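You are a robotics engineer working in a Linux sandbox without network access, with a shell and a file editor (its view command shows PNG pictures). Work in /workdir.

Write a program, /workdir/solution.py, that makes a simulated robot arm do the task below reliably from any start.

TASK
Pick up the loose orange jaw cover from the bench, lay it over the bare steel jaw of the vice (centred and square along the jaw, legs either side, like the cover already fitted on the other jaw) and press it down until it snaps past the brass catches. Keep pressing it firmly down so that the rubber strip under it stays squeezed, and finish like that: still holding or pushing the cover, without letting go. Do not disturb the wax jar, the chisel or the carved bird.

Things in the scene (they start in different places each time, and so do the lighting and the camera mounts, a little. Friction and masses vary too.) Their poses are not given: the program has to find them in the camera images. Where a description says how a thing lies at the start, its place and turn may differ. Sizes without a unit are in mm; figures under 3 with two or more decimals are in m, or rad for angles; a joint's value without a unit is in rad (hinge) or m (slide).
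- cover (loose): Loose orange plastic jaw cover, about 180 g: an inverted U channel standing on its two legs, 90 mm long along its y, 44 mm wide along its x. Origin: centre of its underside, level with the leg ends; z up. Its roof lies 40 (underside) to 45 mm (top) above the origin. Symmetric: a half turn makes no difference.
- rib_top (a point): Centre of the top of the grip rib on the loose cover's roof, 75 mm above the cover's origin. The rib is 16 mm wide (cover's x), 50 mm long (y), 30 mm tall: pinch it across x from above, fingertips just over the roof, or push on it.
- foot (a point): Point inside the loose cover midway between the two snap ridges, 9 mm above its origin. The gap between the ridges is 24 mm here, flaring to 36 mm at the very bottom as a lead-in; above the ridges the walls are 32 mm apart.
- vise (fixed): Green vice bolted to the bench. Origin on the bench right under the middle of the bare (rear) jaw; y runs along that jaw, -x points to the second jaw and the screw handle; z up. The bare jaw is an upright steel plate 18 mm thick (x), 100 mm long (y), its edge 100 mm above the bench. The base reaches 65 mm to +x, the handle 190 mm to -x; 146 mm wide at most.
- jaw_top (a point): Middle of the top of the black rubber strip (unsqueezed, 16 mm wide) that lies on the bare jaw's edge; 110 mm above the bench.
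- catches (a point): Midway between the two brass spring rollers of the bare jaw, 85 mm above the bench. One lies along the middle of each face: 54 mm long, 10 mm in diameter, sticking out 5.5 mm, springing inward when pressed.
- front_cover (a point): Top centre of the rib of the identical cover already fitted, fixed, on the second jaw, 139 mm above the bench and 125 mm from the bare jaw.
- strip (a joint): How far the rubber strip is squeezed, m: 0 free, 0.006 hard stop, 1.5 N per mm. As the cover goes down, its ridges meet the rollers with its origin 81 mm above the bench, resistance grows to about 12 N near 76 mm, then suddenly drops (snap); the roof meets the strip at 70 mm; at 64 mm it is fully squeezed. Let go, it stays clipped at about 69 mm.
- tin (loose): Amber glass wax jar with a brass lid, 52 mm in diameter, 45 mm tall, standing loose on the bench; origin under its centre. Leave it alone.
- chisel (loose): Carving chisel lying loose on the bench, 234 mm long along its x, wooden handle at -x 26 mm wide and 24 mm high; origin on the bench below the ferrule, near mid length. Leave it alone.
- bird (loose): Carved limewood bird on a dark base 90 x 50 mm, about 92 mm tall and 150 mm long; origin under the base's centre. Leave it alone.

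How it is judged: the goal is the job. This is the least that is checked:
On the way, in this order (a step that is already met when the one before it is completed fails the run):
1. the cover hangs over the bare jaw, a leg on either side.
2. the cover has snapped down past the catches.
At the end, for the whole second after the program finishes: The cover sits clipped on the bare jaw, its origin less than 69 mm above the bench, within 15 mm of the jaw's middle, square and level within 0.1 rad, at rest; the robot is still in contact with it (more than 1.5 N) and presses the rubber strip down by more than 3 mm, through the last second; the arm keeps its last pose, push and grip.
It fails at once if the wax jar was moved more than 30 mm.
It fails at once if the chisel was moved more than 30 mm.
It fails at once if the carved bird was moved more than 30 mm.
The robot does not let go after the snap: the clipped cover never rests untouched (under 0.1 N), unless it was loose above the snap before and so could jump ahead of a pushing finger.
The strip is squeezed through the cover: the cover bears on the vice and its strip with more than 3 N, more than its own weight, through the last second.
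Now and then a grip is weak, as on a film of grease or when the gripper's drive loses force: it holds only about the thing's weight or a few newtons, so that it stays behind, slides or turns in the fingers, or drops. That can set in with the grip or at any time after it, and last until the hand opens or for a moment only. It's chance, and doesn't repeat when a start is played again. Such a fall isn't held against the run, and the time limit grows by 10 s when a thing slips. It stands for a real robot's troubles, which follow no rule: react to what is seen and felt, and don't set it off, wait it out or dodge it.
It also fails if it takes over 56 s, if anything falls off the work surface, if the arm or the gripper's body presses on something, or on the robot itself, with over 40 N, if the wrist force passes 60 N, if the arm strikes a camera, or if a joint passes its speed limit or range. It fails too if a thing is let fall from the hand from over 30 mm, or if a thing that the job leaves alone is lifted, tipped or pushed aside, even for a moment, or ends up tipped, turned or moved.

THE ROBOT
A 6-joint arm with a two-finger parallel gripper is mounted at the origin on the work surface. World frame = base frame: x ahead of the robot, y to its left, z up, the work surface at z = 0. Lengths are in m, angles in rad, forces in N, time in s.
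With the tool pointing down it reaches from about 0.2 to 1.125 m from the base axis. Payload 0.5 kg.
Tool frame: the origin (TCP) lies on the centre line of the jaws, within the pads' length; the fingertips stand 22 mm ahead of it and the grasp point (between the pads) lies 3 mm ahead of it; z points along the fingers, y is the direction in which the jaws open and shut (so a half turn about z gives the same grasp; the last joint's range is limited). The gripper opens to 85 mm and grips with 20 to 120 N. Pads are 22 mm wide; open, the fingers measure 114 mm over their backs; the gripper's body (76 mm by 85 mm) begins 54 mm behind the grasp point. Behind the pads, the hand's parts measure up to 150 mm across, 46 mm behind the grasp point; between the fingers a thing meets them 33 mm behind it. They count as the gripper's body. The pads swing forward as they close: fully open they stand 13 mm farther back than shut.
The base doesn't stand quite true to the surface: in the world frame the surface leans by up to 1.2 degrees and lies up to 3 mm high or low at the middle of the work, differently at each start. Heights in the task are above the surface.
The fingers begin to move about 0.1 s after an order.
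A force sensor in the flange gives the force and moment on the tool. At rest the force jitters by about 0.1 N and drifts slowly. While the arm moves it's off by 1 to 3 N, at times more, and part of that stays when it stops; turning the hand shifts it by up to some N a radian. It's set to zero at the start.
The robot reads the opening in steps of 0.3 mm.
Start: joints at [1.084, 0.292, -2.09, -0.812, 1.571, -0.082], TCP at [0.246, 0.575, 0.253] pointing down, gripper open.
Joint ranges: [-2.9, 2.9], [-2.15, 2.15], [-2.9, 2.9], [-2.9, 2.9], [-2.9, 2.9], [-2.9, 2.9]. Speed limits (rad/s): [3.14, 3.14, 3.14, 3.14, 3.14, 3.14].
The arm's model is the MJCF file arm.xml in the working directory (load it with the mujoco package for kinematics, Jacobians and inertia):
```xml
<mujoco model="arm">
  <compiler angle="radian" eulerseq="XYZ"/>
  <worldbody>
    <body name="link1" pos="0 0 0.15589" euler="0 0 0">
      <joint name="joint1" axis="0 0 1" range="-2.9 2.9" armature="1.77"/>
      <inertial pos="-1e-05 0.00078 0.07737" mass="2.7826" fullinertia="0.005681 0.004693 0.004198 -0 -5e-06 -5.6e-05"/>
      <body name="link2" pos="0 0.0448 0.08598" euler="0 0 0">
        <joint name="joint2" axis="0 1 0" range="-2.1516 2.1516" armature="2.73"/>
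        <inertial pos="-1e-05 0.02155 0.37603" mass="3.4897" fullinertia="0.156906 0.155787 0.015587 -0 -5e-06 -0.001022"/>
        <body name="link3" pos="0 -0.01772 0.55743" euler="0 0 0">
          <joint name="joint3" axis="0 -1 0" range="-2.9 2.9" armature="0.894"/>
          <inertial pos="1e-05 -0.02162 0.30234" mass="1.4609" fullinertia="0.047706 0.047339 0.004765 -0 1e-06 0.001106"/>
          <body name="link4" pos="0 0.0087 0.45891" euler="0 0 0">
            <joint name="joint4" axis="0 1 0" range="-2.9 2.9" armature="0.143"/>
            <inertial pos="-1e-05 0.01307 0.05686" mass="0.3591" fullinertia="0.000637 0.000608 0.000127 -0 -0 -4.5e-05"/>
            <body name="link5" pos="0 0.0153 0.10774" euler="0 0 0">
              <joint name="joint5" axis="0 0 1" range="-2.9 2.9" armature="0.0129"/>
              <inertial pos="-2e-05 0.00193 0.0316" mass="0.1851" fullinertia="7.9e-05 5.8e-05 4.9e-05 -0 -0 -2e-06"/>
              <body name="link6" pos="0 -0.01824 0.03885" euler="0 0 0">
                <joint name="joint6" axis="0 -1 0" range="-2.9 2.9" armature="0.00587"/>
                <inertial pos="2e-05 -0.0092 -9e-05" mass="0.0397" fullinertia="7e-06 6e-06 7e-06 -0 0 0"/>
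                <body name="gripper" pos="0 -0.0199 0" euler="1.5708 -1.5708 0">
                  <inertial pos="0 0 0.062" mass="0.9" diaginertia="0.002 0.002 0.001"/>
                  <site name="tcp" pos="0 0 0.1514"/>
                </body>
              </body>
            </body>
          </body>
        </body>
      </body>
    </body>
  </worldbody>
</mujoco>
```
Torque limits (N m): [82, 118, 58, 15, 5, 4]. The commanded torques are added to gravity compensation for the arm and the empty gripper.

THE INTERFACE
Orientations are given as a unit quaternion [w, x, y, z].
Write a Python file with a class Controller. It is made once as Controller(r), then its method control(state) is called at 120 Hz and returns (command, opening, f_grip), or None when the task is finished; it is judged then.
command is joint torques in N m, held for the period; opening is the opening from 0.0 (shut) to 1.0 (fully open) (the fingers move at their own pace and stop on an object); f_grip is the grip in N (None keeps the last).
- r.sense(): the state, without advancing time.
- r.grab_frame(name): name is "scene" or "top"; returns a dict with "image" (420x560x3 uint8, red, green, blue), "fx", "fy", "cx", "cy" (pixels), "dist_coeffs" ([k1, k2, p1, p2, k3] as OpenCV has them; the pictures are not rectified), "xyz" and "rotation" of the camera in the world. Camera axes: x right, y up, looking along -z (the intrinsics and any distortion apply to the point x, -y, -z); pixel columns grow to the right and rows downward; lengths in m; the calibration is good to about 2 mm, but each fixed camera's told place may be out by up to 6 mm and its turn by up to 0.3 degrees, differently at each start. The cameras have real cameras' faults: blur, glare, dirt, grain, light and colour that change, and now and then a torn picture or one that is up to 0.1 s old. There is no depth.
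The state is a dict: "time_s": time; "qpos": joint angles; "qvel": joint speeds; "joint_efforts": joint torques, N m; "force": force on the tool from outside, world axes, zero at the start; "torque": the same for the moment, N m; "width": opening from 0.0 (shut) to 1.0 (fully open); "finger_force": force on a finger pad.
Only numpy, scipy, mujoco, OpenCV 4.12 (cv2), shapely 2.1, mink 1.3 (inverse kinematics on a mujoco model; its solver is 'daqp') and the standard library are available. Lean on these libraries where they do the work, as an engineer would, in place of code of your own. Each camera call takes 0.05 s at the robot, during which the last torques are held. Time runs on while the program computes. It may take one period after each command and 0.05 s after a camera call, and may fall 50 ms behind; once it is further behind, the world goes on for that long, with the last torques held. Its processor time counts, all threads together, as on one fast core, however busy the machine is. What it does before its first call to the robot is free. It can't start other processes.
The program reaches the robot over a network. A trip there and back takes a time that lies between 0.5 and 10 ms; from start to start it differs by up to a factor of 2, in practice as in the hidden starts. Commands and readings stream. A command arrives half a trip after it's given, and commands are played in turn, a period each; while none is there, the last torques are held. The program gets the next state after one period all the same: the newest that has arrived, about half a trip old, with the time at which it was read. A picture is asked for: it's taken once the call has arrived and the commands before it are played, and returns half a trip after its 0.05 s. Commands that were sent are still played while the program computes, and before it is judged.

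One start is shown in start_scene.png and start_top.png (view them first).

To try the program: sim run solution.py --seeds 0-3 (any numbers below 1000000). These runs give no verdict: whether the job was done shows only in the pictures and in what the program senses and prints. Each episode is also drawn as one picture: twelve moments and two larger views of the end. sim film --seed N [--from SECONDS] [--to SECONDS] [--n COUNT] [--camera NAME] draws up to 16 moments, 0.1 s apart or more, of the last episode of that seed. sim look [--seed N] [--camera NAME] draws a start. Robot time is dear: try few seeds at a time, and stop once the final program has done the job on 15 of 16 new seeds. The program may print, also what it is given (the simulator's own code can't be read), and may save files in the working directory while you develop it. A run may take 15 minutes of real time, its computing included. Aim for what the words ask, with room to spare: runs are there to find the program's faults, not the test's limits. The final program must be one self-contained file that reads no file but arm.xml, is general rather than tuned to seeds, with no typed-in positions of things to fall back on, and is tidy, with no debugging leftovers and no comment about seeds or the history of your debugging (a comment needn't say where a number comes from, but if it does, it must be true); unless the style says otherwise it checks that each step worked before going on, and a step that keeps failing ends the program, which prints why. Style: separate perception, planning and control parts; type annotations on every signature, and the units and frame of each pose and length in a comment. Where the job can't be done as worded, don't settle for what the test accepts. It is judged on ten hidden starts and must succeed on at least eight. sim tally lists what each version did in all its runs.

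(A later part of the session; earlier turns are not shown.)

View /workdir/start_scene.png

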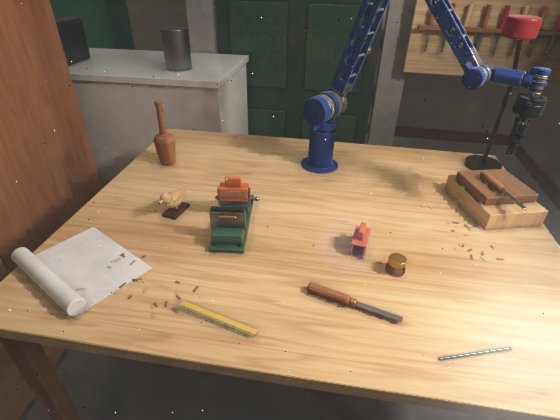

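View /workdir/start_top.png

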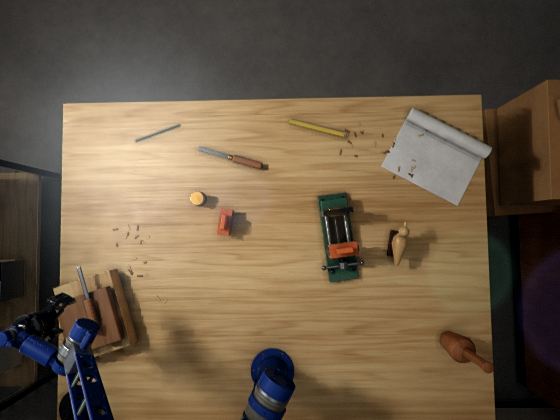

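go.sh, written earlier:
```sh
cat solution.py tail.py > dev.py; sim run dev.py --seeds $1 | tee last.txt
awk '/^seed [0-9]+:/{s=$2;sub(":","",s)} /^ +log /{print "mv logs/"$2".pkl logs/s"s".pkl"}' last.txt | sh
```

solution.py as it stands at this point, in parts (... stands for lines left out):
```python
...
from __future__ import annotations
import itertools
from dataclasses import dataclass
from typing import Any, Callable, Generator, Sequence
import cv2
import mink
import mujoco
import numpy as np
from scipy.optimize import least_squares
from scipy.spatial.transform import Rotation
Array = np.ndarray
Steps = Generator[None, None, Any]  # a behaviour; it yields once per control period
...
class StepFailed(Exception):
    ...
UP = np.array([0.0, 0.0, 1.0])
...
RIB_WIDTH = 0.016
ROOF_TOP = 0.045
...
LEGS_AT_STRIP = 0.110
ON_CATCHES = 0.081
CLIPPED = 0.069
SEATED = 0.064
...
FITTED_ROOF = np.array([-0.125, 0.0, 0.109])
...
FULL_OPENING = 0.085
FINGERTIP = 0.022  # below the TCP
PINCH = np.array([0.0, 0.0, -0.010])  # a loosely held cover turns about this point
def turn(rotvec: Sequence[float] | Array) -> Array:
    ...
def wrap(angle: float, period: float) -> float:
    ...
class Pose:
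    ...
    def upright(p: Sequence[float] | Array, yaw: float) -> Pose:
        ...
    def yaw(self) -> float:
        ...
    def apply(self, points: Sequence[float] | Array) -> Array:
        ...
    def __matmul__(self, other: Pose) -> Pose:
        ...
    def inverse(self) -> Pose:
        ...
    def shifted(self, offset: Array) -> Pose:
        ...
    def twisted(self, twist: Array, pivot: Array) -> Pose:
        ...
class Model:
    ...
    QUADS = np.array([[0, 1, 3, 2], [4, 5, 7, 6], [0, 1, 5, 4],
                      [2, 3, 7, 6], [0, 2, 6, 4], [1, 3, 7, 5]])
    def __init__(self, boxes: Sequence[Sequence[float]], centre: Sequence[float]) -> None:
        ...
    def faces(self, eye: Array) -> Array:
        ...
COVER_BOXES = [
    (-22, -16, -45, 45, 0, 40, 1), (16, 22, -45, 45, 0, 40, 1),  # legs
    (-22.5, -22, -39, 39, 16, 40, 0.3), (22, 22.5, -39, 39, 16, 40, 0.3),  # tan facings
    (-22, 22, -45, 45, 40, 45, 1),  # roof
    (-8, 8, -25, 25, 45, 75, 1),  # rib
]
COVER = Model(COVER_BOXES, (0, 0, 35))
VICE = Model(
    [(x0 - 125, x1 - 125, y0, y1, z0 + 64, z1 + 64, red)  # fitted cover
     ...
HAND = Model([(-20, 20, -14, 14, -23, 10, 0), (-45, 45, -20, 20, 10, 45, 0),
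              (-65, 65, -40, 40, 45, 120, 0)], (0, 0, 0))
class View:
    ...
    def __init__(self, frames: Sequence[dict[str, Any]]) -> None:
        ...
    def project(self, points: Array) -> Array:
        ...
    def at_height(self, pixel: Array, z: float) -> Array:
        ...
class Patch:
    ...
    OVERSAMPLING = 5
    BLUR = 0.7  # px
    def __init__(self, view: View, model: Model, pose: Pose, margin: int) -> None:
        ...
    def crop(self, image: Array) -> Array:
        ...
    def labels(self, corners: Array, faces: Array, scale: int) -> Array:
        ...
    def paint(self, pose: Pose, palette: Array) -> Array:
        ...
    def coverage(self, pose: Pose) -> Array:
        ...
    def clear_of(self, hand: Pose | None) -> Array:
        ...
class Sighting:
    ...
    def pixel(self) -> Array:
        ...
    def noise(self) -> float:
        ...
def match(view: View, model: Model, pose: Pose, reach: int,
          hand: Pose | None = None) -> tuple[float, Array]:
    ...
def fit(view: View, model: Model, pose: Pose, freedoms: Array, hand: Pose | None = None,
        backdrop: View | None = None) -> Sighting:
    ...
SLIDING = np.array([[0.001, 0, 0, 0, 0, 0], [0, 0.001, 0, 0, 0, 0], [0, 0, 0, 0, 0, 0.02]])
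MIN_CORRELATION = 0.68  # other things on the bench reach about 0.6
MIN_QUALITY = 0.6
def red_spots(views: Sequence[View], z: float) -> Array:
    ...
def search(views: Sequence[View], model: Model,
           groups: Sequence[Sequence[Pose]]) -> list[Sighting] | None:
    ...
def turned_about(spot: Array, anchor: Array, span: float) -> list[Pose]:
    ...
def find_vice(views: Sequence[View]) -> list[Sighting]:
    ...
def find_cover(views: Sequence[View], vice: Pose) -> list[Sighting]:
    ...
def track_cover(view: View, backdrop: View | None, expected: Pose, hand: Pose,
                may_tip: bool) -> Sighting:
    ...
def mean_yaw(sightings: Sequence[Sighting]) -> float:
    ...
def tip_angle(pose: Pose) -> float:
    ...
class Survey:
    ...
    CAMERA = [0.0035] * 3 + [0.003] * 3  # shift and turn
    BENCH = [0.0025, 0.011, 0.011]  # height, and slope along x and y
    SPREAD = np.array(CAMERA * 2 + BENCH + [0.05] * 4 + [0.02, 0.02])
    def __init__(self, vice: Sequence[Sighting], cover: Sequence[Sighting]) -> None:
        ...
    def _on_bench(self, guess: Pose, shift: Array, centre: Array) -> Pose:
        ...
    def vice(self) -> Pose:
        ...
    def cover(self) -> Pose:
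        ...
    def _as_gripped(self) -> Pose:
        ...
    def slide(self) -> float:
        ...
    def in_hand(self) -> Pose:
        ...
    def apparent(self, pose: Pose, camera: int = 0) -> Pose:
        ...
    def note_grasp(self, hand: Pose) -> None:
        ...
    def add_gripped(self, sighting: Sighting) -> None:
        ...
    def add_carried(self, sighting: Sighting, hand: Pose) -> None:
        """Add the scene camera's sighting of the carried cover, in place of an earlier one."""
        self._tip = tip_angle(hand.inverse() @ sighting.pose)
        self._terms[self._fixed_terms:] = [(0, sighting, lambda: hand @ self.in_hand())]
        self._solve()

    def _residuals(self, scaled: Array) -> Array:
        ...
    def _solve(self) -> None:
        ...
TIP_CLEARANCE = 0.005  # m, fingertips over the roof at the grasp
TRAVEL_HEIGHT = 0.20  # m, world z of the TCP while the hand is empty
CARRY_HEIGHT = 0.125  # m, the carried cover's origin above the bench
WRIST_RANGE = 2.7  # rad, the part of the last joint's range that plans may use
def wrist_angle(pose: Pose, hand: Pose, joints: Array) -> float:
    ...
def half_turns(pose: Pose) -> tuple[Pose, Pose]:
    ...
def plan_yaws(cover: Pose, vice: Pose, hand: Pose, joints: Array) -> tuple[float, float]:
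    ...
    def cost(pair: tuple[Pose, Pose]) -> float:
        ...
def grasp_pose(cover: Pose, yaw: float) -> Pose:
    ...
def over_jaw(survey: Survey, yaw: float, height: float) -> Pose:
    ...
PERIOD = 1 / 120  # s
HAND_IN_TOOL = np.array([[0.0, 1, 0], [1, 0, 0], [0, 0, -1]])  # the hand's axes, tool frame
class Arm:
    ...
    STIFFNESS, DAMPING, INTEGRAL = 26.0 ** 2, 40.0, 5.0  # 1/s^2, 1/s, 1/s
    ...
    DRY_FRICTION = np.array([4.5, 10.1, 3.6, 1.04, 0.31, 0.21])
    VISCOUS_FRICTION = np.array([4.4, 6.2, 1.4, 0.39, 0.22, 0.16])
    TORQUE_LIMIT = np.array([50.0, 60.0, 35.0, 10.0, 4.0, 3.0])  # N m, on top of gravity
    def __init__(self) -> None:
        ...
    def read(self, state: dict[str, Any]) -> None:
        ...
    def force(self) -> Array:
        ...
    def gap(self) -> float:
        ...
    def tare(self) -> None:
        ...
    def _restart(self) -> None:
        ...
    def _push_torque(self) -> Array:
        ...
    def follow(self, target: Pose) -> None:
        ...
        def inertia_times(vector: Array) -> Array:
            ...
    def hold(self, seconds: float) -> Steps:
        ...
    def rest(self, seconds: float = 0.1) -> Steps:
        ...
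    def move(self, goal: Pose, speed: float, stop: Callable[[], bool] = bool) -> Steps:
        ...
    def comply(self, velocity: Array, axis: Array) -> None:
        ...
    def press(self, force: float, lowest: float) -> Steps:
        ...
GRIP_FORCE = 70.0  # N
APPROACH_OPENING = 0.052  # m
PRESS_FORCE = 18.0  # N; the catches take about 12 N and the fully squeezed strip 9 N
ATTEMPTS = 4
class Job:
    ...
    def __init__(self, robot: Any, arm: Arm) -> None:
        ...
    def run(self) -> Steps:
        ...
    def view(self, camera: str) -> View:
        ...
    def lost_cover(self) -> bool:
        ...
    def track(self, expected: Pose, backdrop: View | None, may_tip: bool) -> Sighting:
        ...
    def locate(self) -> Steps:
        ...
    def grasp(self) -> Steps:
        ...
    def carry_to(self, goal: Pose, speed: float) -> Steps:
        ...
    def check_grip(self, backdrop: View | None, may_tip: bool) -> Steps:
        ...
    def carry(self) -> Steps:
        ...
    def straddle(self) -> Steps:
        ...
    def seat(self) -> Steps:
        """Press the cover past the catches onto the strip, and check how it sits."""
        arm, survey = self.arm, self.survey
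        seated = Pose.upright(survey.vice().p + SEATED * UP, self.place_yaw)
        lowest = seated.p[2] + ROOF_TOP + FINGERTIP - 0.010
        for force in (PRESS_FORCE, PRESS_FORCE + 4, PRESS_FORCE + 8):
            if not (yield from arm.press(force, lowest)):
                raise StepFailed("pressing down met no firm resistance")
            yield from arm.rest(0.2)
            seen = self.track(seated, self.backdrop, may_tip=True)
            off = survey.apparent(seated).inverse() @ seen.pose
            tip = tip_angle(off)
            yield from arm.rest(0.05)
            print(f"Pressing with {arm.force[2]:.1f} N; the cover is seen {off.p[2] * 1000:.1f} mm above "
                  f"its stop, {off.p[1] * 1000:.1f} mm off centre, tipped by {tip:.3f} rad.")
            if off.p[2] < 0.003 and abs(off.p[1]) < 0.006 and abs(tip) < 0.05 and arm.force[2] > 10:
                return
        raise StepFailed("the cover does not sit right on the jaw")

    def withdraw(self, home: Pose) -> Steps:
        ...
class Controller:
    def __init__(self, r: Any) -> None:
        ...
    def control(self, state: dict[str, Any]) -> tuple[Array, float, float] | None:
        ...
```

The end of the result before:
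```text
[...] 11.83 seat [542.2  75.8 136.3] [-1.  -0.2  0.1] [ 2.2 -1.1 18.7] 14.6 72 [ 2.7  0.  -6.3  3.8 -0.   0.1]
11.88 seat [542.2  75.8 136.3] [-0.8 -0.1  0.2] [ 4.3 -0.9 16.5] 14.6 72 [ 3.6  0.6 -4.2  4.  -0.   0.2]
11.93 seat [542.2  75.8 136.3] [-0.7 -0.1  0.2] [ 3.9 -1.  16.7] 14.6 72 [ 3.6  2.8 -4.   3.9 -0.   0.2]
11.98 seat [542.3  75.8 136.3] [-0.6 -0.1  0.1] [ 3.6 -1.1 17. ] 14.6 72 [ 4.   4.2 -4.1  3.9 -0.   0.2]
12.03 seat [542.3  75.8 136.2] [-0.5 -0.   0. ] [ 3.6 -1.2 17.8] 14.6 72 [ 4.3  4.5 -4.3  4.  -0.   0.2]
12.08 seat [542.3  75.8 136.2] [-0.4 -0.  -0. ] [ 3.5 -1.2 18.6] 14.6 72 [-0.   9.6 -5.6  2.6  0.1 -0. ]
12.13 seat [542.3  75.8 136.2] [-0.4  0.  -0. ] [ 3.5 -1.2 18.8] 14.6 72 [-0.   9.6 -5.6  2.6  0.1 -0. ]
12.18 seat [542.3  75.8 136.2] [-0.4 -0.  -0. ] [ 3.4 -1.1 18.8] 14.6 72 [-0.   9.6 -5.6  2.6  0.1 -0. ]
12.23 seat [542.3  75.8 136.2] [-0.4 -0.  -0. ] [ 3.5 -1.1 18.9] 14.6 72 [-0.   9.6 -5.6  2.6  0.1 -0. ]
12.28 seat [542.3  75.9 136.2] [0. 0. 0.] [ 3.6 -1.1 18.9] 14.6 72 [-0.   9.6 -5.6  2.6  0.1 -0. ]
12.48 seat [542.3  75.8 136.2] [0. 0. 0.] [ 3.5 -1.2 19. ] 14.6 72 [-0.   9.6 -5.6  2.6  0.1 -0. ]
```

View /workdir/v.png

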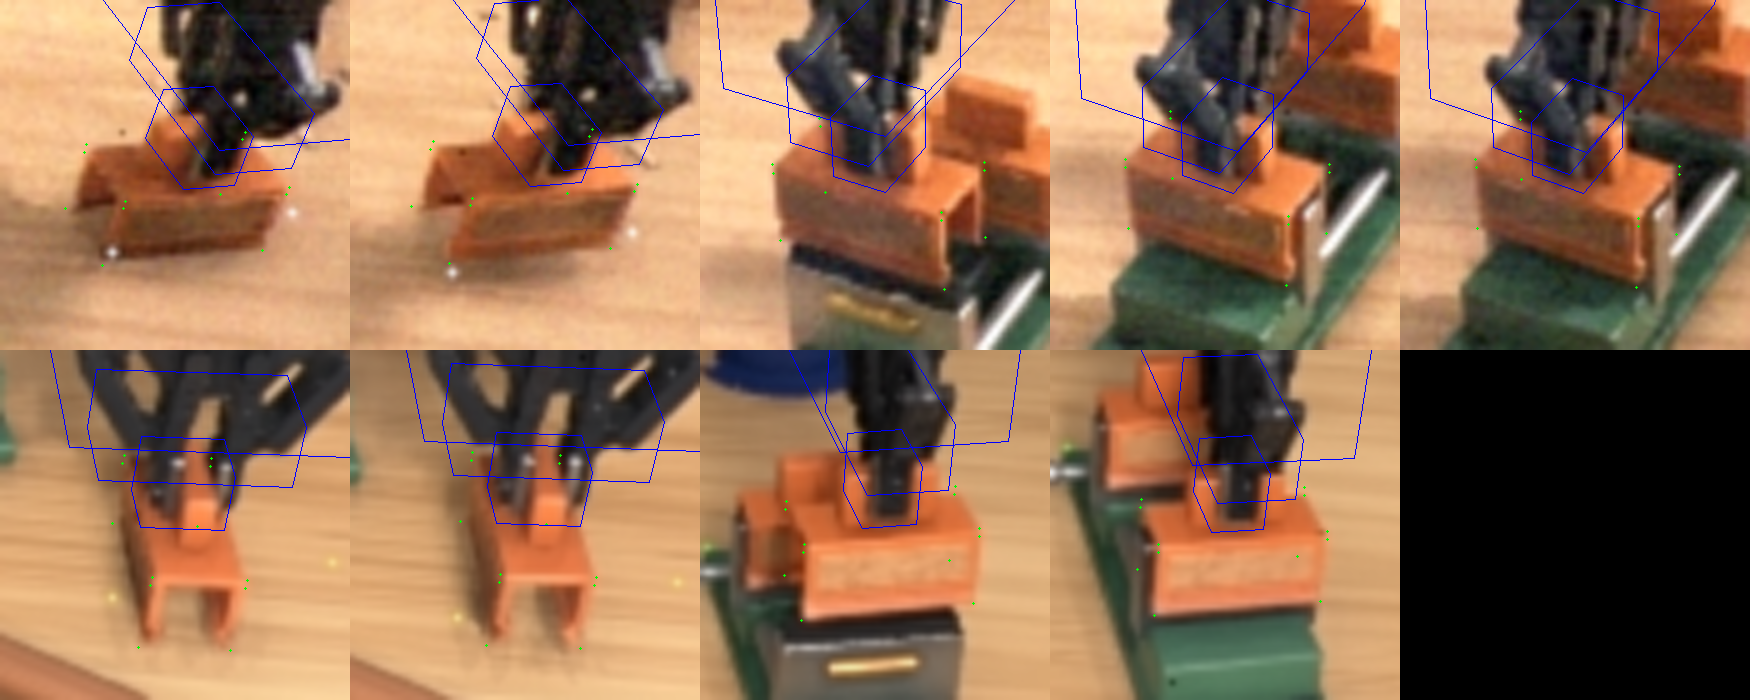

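```bash
cd /workdir; python - <<'E'
s=open('solution.py').read()
s=s.replace("""        self._tip = tip_angle(hand.inverse() @ sighting.pose)
""","""        tip = tip_angle(hand.inverse() @ sighting.pose)
        self._tip = tip if abs(tip) > 0.06 else 0.0  # less is within the fit's error
""").replace("off.p[2] < 0.003 and abs(off.p[1]) < 0.006 and abs(tip) < 0.05","off.p[2] < 0.0045 and abs(off.p[1]) < 0.006 and abs(tip) < 0.07")
open('solution.py','w').write(s)
E
sh go.sh 2-9
```

```text
seed 2: ran (15.55 s, 0.74 s of it while the program computed)
  peaks (forces smoothed over 0.04 s; joint_speed as a share of its limit): {'wrist_N': 20.02, 'joint_speed': 0.39}
  printed:
    1.0 locate vice [697.4 -81.4  -1.1] -14 chi 2.1 cover [517.8 172.1   1.6] 43 F [0.2 0.  0.3] gap 85.0 ff 0
       track [ 0.3  2.8 -0. ] tip -0.001 q 0.95
    5.8 grasp vice [695.4 -83.3  -1.4] -14 chi 4.1 inhand [  0.   -0.6 -72.3] slide 0.0 in vice [-234.5  205.2    3. ] F [0.2 0.6 2.7] gap 14.6 ff 70
       track [-0.  -0.2  0.6] tip -0.001 q 0.95
    6.6 check_grip vice [695.5 -83.3  -1.4] -14 chi 4.1 inhand [  0.   -0.6 -71.7] slide -0.6 in vice [-234.8  205.    18. ] F [-0.   0.2 -2.7] gap 14.6 ff 70
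       track [-0.2  3.8 -0.8] tip -0.043 q 0.96
    9.1 check_grip vice [693.2 -82.2  -2.6] -14 chi 6.3 inhand [  0.   -4.2 -70.9] slide -2.6 in vice [  2.3   3.2 127. ] F [-0.3  1.3 -2.3] gap 14.6 ff 70
    10.5 straddle vice [693.2 -82.2  -2.6] -14 chi 6.3 inhand [  0.   -4.2 -70.9] slide -2.6 in vice [ 0.   0.2 90.8] F [ 0.2 -0.   0.1] gap 14.6 ff 70
       track [0.2 0.8 1.5] tip -0.023 q 0.96
    Pressing with 16.4 N; the cover is seen 1.5 mm above its stop, -0.8 mm off centre, tipped by -0.022 rad.
    14.2 seat vice [693.2 -82.2  -2.6] -14 chi 6.3 inhand [  0.   -4.2 -70.9] slide -2.6 in vice [ 0.6  0.1 66.3] F [-0.   0.2 16.4] gap 14.6 ff 72
    log 486745
seed 3: ran (23.98 s, 1.13 s of it while the program computed)
  peaks (forces smoothed over 0.04 s; joint_speed as a share of its limit): {'wrist_N': 19.59, 'joint_speed': 0.41}
  printed:
    0.9 locate vice [645.2 -84.6  -0.3] 3 chi 0.6 cover [643.9 202.2  -0.6] 77 F [-0.  -0.   0.3] gap 85.0 ff 0
       track [-0.3 -1.6  4.2] tip 0.001 q 0.92
    6.0 grasp vice [645.4 -83.   -0.8] 3 chi 7.4 inhand [  0.   -0.5 -72.2] slide 0.0 in vice [ 12.4 285.2   0.8] F [ 0.2  0.4 -1.3] gap 14.6 ff 70
       track [-0.1 -0.8 -5.3] tip -0.000 q 0.94
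    6.8 check_grip vice [645.5 -82.6  -0.8] 3 chi 7.9 inhand [  0.   -0.5 -77.5] slide 5.3 in vice [ 11.8 284.7   9.7] F [ 0.2  0.3 -2.1] gap 14.3 ff 74
    Attempt 1 failed: the cover slid in the fingers when it was lifted.
    10.9 locate vice [645.1 -84.6  -0.4] 3 chi 0.5 cover [644.5 200.8  -0.5] 76 F [ 0.1  0.9 -0.4] gap 52.0 ff 0
       track [-0.2 -1.3  3.4] tip 0.001 q 0.92
    15.9 grasp vice [645.4 -83.3  -0.8] 3 chi 5.0 inhand [  0.   -0.5 -72.3] slide 0.0 in vice [ 13.1 284.    0.7] F [ 0.1 -0.4 -2.3] gap 14.6 ff 70
       track [0.1 0.3 0. ] tip 0.000 q 0.93
    16.7 check_grip vice [645.3 -83.4  -0.8] 3 chi 5.1 inhand [  0.   -0.4 -72.2] slide -0.0 in vice [ 12.7 284.1  15.1] F [-0.  -0.4 -2.5] gap 14.6 ff 70
       track [-0.6  2.7 -0.6] tip 0.003 q 0.96
    19.2 check_grip vice [642.4 -83.4  -1.3] 3 chi 5.9 inhand [  0.   -3.7 -70.9] slide -2.2 in vice [  2.8   3.2 127. ] F [-0.6 -0.  -2.5] gap 14.6 ff 70
    20.5 straddle vice [642.4 -83.4  -1.3] 3 chi 5.9 inhand [  0.   -3.7 -70.9] slide -2.2 in vice [ 0.   0.2 90.8] F [0.1 0.  0.4] gap 14.6 ff 70
       track [ 0.1 -0.3  0.7] tip -0.014 q 0.97
    Pressing with 17.4 N; the cover is seen 0.7 mm above its stop, 0.3 mm off centre, tipped by -0.014 rad.
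    22.6 seat vice [642.4 -83.4  -1.3] 3 chi 5.9 inhand [  0.   -3.7 -70.9] slide -2.2 in vice [ 0.5 -0.1 64.7] F [ 2.8 -2.  17.4] gap 14.6 ff 72
    log 479058
seed 4: ran (13.86 s, 0.78 s of it while the program computed)
  peaks (forces smoothed over 0.04 s; joint_speed as a share of its limit): {'wrist_N': 20.9, 'joint_speed': 0.3}
  printed:
    1.0 locate vice [676.4   6.5   0.8] -15 chi 1.7 cover [664.2 251.2   0.1] 160 F [0.2 0.3 0.4] gap 85.0 ff 0
       track [0.2 1.1 3.9] tip 0.000 q 0.96
    6.0 grasp vice [680.3   5.5   1.1] -15 chi 3.2 inhand [  0.  -0. -72.] slide 0.0 in vice [-77.6 233.7  -0.3] F [-0.3  0.2 -2.3] gap 14.6 ff 69
       track [ 0.   0.1 -0.1] tip -0.000 q 0.96
    6.8 check_grip vice [680.3   5.5   1.1] -15 chi 3.2 inhand [  0.   -0.  -72.2] slide 0.2 in vice [-78.1 233.4  13.8] F [-0.6 -0.2 -2.4] gap 14.6 ff 69
       track [0.1 1.8 1.1] tip 0.029 q 0.97
    9.2 check_grip vice [680.8   5.6   0.6] -15 chi 3.8 inhand [  0.    0.6 -71.6] slide -1.0 in vice [ -0.8   0.4 126.5] F [-0.5 -0.2 -2.5] gap 14.6 ff 69
    10.5 straddle vice [680.8   5.6   0.6] -15 chi 3.8 inhand [  0.    0.6 -71.6] slide -1.0 in vice [-0.   0.1 90.8] F [-0.1 -0.1  0. ] gap 14.6 ff 69
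       track [ 0.1 -0.6  0.8] tip -0.001 q 0.96
    Pressing with 17.2 N; the cover is seen 0.8 mm above its stop, -0.6 mm off centre, tipped by -0.000 rad.
    12.6 seat vice [680.8   5.6   0.6] -15 chi 3.8 inhand [  0.    0.6 -71.6] slide -1.0 in vice [ 0.3 -0.1 64.9] F [ 3.5 -0.4 17.2] gap 14.6 ff 72
    log 495763
seed 5: ran (13.82 s, 0.83 s of it while the program computed)
  peaks (forces smoothed over 0.04 s; joint_speed as a share of its limit): {'wrist_N': 22.24, 'joint_speed': 0.64}
  printed:
    1.1 locate vice [ 573.8 -100.    -1.3] -7 chi 2.4 cover [512.3 171.    1.4] 105 F [0.1 0.  0.3] gap 85.0 ff 0
       track [-0.1 -1.   3.8] tip 0.000 q 0.94
    5.9 grasp vice [573.3 -99.8  -1.9] -7 chi 9.4 inhand [  0.   -0.9 -72. ] slide 0.0 in vice [-96.2 260.5   4. ] F [ 0.5 -0.2 -1.7] gap 14.6 ff 69
       track [0.  0.3 2. ] tip -0.000 q 0.94
    6.7 check_grip vice [ 573.4 -100.    -1.9] -7 chi 9.5 inhand [  0.   -0.8 -70. ] slide -2.0 in vice [-96.5 260.5  20.5] F [ 0.1 -0.  -2.1] gap 14.6 ff 69
       track [ 0.1 -0.3  0.5] tip -0.004 q 0.97
    9.3 check_grip vice [573.5 -99.8  -1.9] -7 chi 9.4 inhand [  0.   -0.7 -69.6] slide -2.4 in vice [ -0.2  -0.3 125.5] F [ 0.1 -2.8 -1.6] gap 14.6 ff 69
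    10.6 straddle vice [573.5 -99.8  -1.9] -7 chi 9.4 inhand [  0.   -0.7 -69.6] slide -2.4 in vice [-0.  -0.1 91. ] F [0.  0.1 0.1] gap 14.6 ff 69
       track [-0.  -0.5  0.4] tip 0.009 q 0.98
    Pressing with 17.4 N; the cover is seen 0.4 mm above its stop, 0.5 mm off centre, tipped by 0.010 rad.
    12.5 seat vice [573.5 -99.8  -1.9] -7 chi 9.4 inhand [  0.   -0.7 -69.6] slide -2.4 in vice [ 0.5  0.1 65.2] F [ 3.1 -1.4 17.4] gap 14.6 ff 72
    log 490199
seed 6: ran (14.14 s, 0.74 s of it while the program computed)
  peaks (forces smoothed over 0.04 s; joint_speed as a share of its limit): {'wrist_N': 21.06, 'joint_speed': 0.36}
  printed:
    1.0 locate vice [ 617.  -115.9   -0.8] -4 chi 0.2 cover [531.4 351.2   0.3] 170 F [0.2 0.1 0.3] gap 85.0 ff 0
       track [-0.3 -1.1  2.7] tip 0.001 q 0.93
    5.5 grasp vice [ 619.7 -116.2   -0.6] -4 chi 1.3 inhand [  0.   -0.9 -71.7] slide 0.0 in vice [-121.5  459.2    1.7] F [-0.4 -0.1 -1.4] gap 14.9 ff 69
       track [0.  0.  1.7] tip 0.000 q 0.94
    6.3 check_grip vice [ 619.7 -116.2   -0.6] -4 chi 1.4 inhand [  0.   -0.9 -70. ] slide -1.7 in vice [-121.8  459.    17.8] F [-0.3  0.3 -2.2] gap 14.9 ff 69
       track [-0.1  1.7  0.3] tip 0.025 q 0.96
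    9.5 check_grip vice [ 620.  -116.1   -0.9] -4 chi 1.6 inhand [  0.   -0.2 -70.2] slide -2.0 in vice [ -0.4   0.7 125.4] F [-0.6  0.1 -2. ] gap 14.9 ff 69
    10.8 straddle vice [ 620.  -116.1   -0.9] -4 chi 1.6 inhand [  0.   -0.2 -70.2] slide -2.0 in vice [ 0.  0. 91.] F [-0.1 -0.4  0.3] gap 14.9 ff 69
       track [ 0.1 -0.8 -0. ] tip -0.006 q 0.95
    Pressing with 17.2 N; the cover is seen -0.0 mm above its stop, -0.8 mm off centre, tipped by -0.006 rad.
    12.8 seat vice [ 620.  -116.1   -0.9] -4 chi 1.6 inhand [  0.   -0.2 -70.2] slide -2.0 in vice [-0.1  0.  64.4] F [ 2.7  0.3 17.2] gap 14.9 ff 72
    log 534852
seed 7: ran (16.34 s, 0.77 s of it while the program computed)
  peaks (forces smoothed over 0.04 s; joint_speed as a share of its limit): {'wrist_N': 21.06, 'joint_speed': 0.32}
  printed:
    0.9 locate vice [630.6 -44.4  -1.4] -9 chi 2.8 cover [612.2 347.7   2.7] 73 F [-0.   0.3  0.4] gap 85.0 ff 0
       track [ 0.5  1.2 -3.5] tip -0.001 q 0.89
    5.6 grasp vice [630.4 -45.3  -1.1] -9 chi 7.3 inhand [  0.    0.1 -73.5] slide 0.0 in vice [-81.4 384.9   3.6] F [-0.   0.2 -0.1] gap 14.9 ff 70
       track [-0.4 -1.   1.9] tip -0.001 q 0.93
    6.4 check_grip vice [630.4 -44.7  -1.1] -9 chi 8.0 inhand [  0.   -0.1 -71.6] slide -2.0 in vice [-81.7 384.2  19.9] F [-0.2  0.3 -1.8] gap 14.9 ff 70
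       track [ 0.4 -0.8  5. ] tip -0.028 q 0.96
    9.3 check_grip vice [632.2 -45.2  -0.8] -9 chi 7.8 inhand [  0.    2.3 -67.9] slide -4.9 in vice [ -2.   -2.2 128.6] F [-2.3  0.6 -1.9] gap 14.9 ff 70
    10.6 straddle vice [632.2 -45.2  -0.8] -9 chi 7.8 inhand [  0.    2.3 -67.9] slide -4.9 in vice [ 0.  -0.2 90.8] F [ 0.3 -0.2  0.2] gap 14.9 ff 70
       track [-0.1 -0.8  2.7] tip 0.015 q 0.95
    Pressing with 16.5 N; the cover is seen 2.7 mm above its stop, 0.8 mm off centre, tipped by 0.016 rad.
    15.0 seat vice [632.2 -45.2  -0.8] -9 chi 7.8 inhand [  0.    2.3 -67.9] slide -4.9 in vice [ 0.8  0.1 66.2] F [ 1.  -1.6 16.5] gap 14.9 ff 74
    log 464880
seed 8: ran (15.79 s, 0.72 s of it while the program computed)
  peaks (forces smoothed over 0.04 s; joint_speed as a share of its limit): {'wrist_N': 21.13, 'joint_speed': 0.61}
  printed:
    1.0 locate vice [639.  -44.6  -0.7] 10 chi 2.3 cover [384.2 212.7  -1.3] 136 F [0.3 0.2 0.3] gap 85.0 ff 0
       track [-0.3 -2.3 -1.9] tip 0.002 q 0.97
    5.5 grasp vice [636.5 -43.1  -1.2] 10 chi 3.1 inhand [  0.   -0.9 -73.1] slide 0.0 in vice [-205.6  294.4   -0.7] F [ 0.   0.  -1.7] gap 14.6 ff 69
       track [0.1 0.5 1.9] tip 0.002 q 0.97
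    6.3 check_grip vice [636.7 -43.2  -1.1] 10 chi 3.3 inhand [  0.   -0.8 -71.3] slide -1.8 in vice [-205.9  294.6   15.7] F [ 0.2 -0.1 -2. ] gap 14.6 ff 69
       track [ 0.4 -2.7  0.9] tip -0.019 q 0.95
    9.1 check_grip vice [634.5 -44.5  -1.1] 10 chi 4.0 inhand [  0.   -3.6 -69. ] slide -3.9 in vice [  2.3  -1.7 127.4] F [ 2.7 -1.1 -1.7] gap 14.6 ff 69
    10.4 straddle vice [634.5 -44.5  -1.1] 10 chi 4.0 inhand [  0.   -3.6 -69. ] slide -3.9 in vice [ 0.  -0.  90.8] F [ 0.4 -0.2  0.4] gap 14.6 ff 69
       track [ 0.2 -1.4  1.8] tip -0.022 q 0.97
    Pressing with 16.5 N; the cover is seen 1.8 mm above its stop, -1.4 mm off centre, tipped by -0.022 rad.
    14.5 seat vice [634.5 -44.5  -1.1] 10 chi 4.0 inhand [  0.   -3.6 -69. ] slide -3.9 in vice [ 0.6  0.3 65.7] F [-0.4  0.9 16.5] gap 14.6 ff 72
    log 520506
seed 9: ran (13.97 s, 0.63 s of it while the program computed)
  peaks (forces smoothed over 0.04 s; joint_speed as a share of its limit): {'wrist_N': 23.32, 'joint_speed': 0.41}
  printed:
    0.9 locate vice [ 555.  -156.7    0.8] 9 chi 1.3 cover [505.2 304.7   0.4] 174 F [-0.1  0.   0.3] gap 85.0 ff 0
       track [ 0.2  0.7 -2.2] tip 0.000 q 0.94
    5.4 grasp vice [ 553.  -156.6    0.8] 9 chi 1.8 inhand [  0.    0.4 -73.2] slide 0.0 in vice [ 29.3 463.4  -1. ] F [-0.1 -0.2 -2. ] gap 14.6 ff 69
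       track [ 0.   0.  -1.1] tip -0.000 q 0.95
    6.2 check_grip vice [ 553.  -156.6    0.8] 9 chi 1.8 inhand [  0.    0.4 -74.3] slide 1.1 in vice [ 28.9 463.3  12.4] F [-0.1 -0.4 -2.8] gap 14.6 ff 69
       track [-0.6  2.2 -0.1] tip 0.001 q 0.96
    9.4 check_grip vice [ 553.6 -156.4   -0. ] 9 chi 3.5 inhand [  0.    2.1 -75.3] slide 1.0 in vice [ -0.7   1.7 125. ] F [-0.1  0.5 -2.4] gap 14.6 ff 69
    10.7 straddle vice [ 553.6 -156.4   -0. ] 9 chi 3.5 inhand [  0.    2.1 -75.3] slide 1.0 in vice [ 0.   0.1 90.8] F [ 0.1 -0.1 -0.3] gap 14.6 ff 69
       track [ 0.  -0.  -0.4] tip 0.001 q 0.98
    Pressing with 16.8 N; the cover is seen -0.4 mm above its stop, -0.0 mm off centre, tipped by 0.002 rad.
    12.7 seat vice [ 553.6 -156.4   -0. ] 9 chi 3.5 inhand [  0.    2.1 -75.3] slide 1.0 in vice [-0.1 -0.5 64.2] F [ 3.3  0.1 16.8] gap 14.6 ff 71
    log 507213
seed 2 drawn, picture: /workdir/pics/film_36_2.png
seed 3 drawn, picture: /workdir/pics/film_36_3.png
seed 4 drawn, picture: /workdir/pics/film_36_4.png
seed 5 drawn, picture: /workdir/pics/film_36_5.png
seed 6 drawn, picture: /workdir/pics/film_36_6.png
seed 7 drawn, picture: /workdir/pics/film_36_7.png
seed 8 drawn, picture: /workdir/pics/film_36_8.png
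seed 9 drawn, picture: /workdir/pics/film_36_9.png
8 run
```

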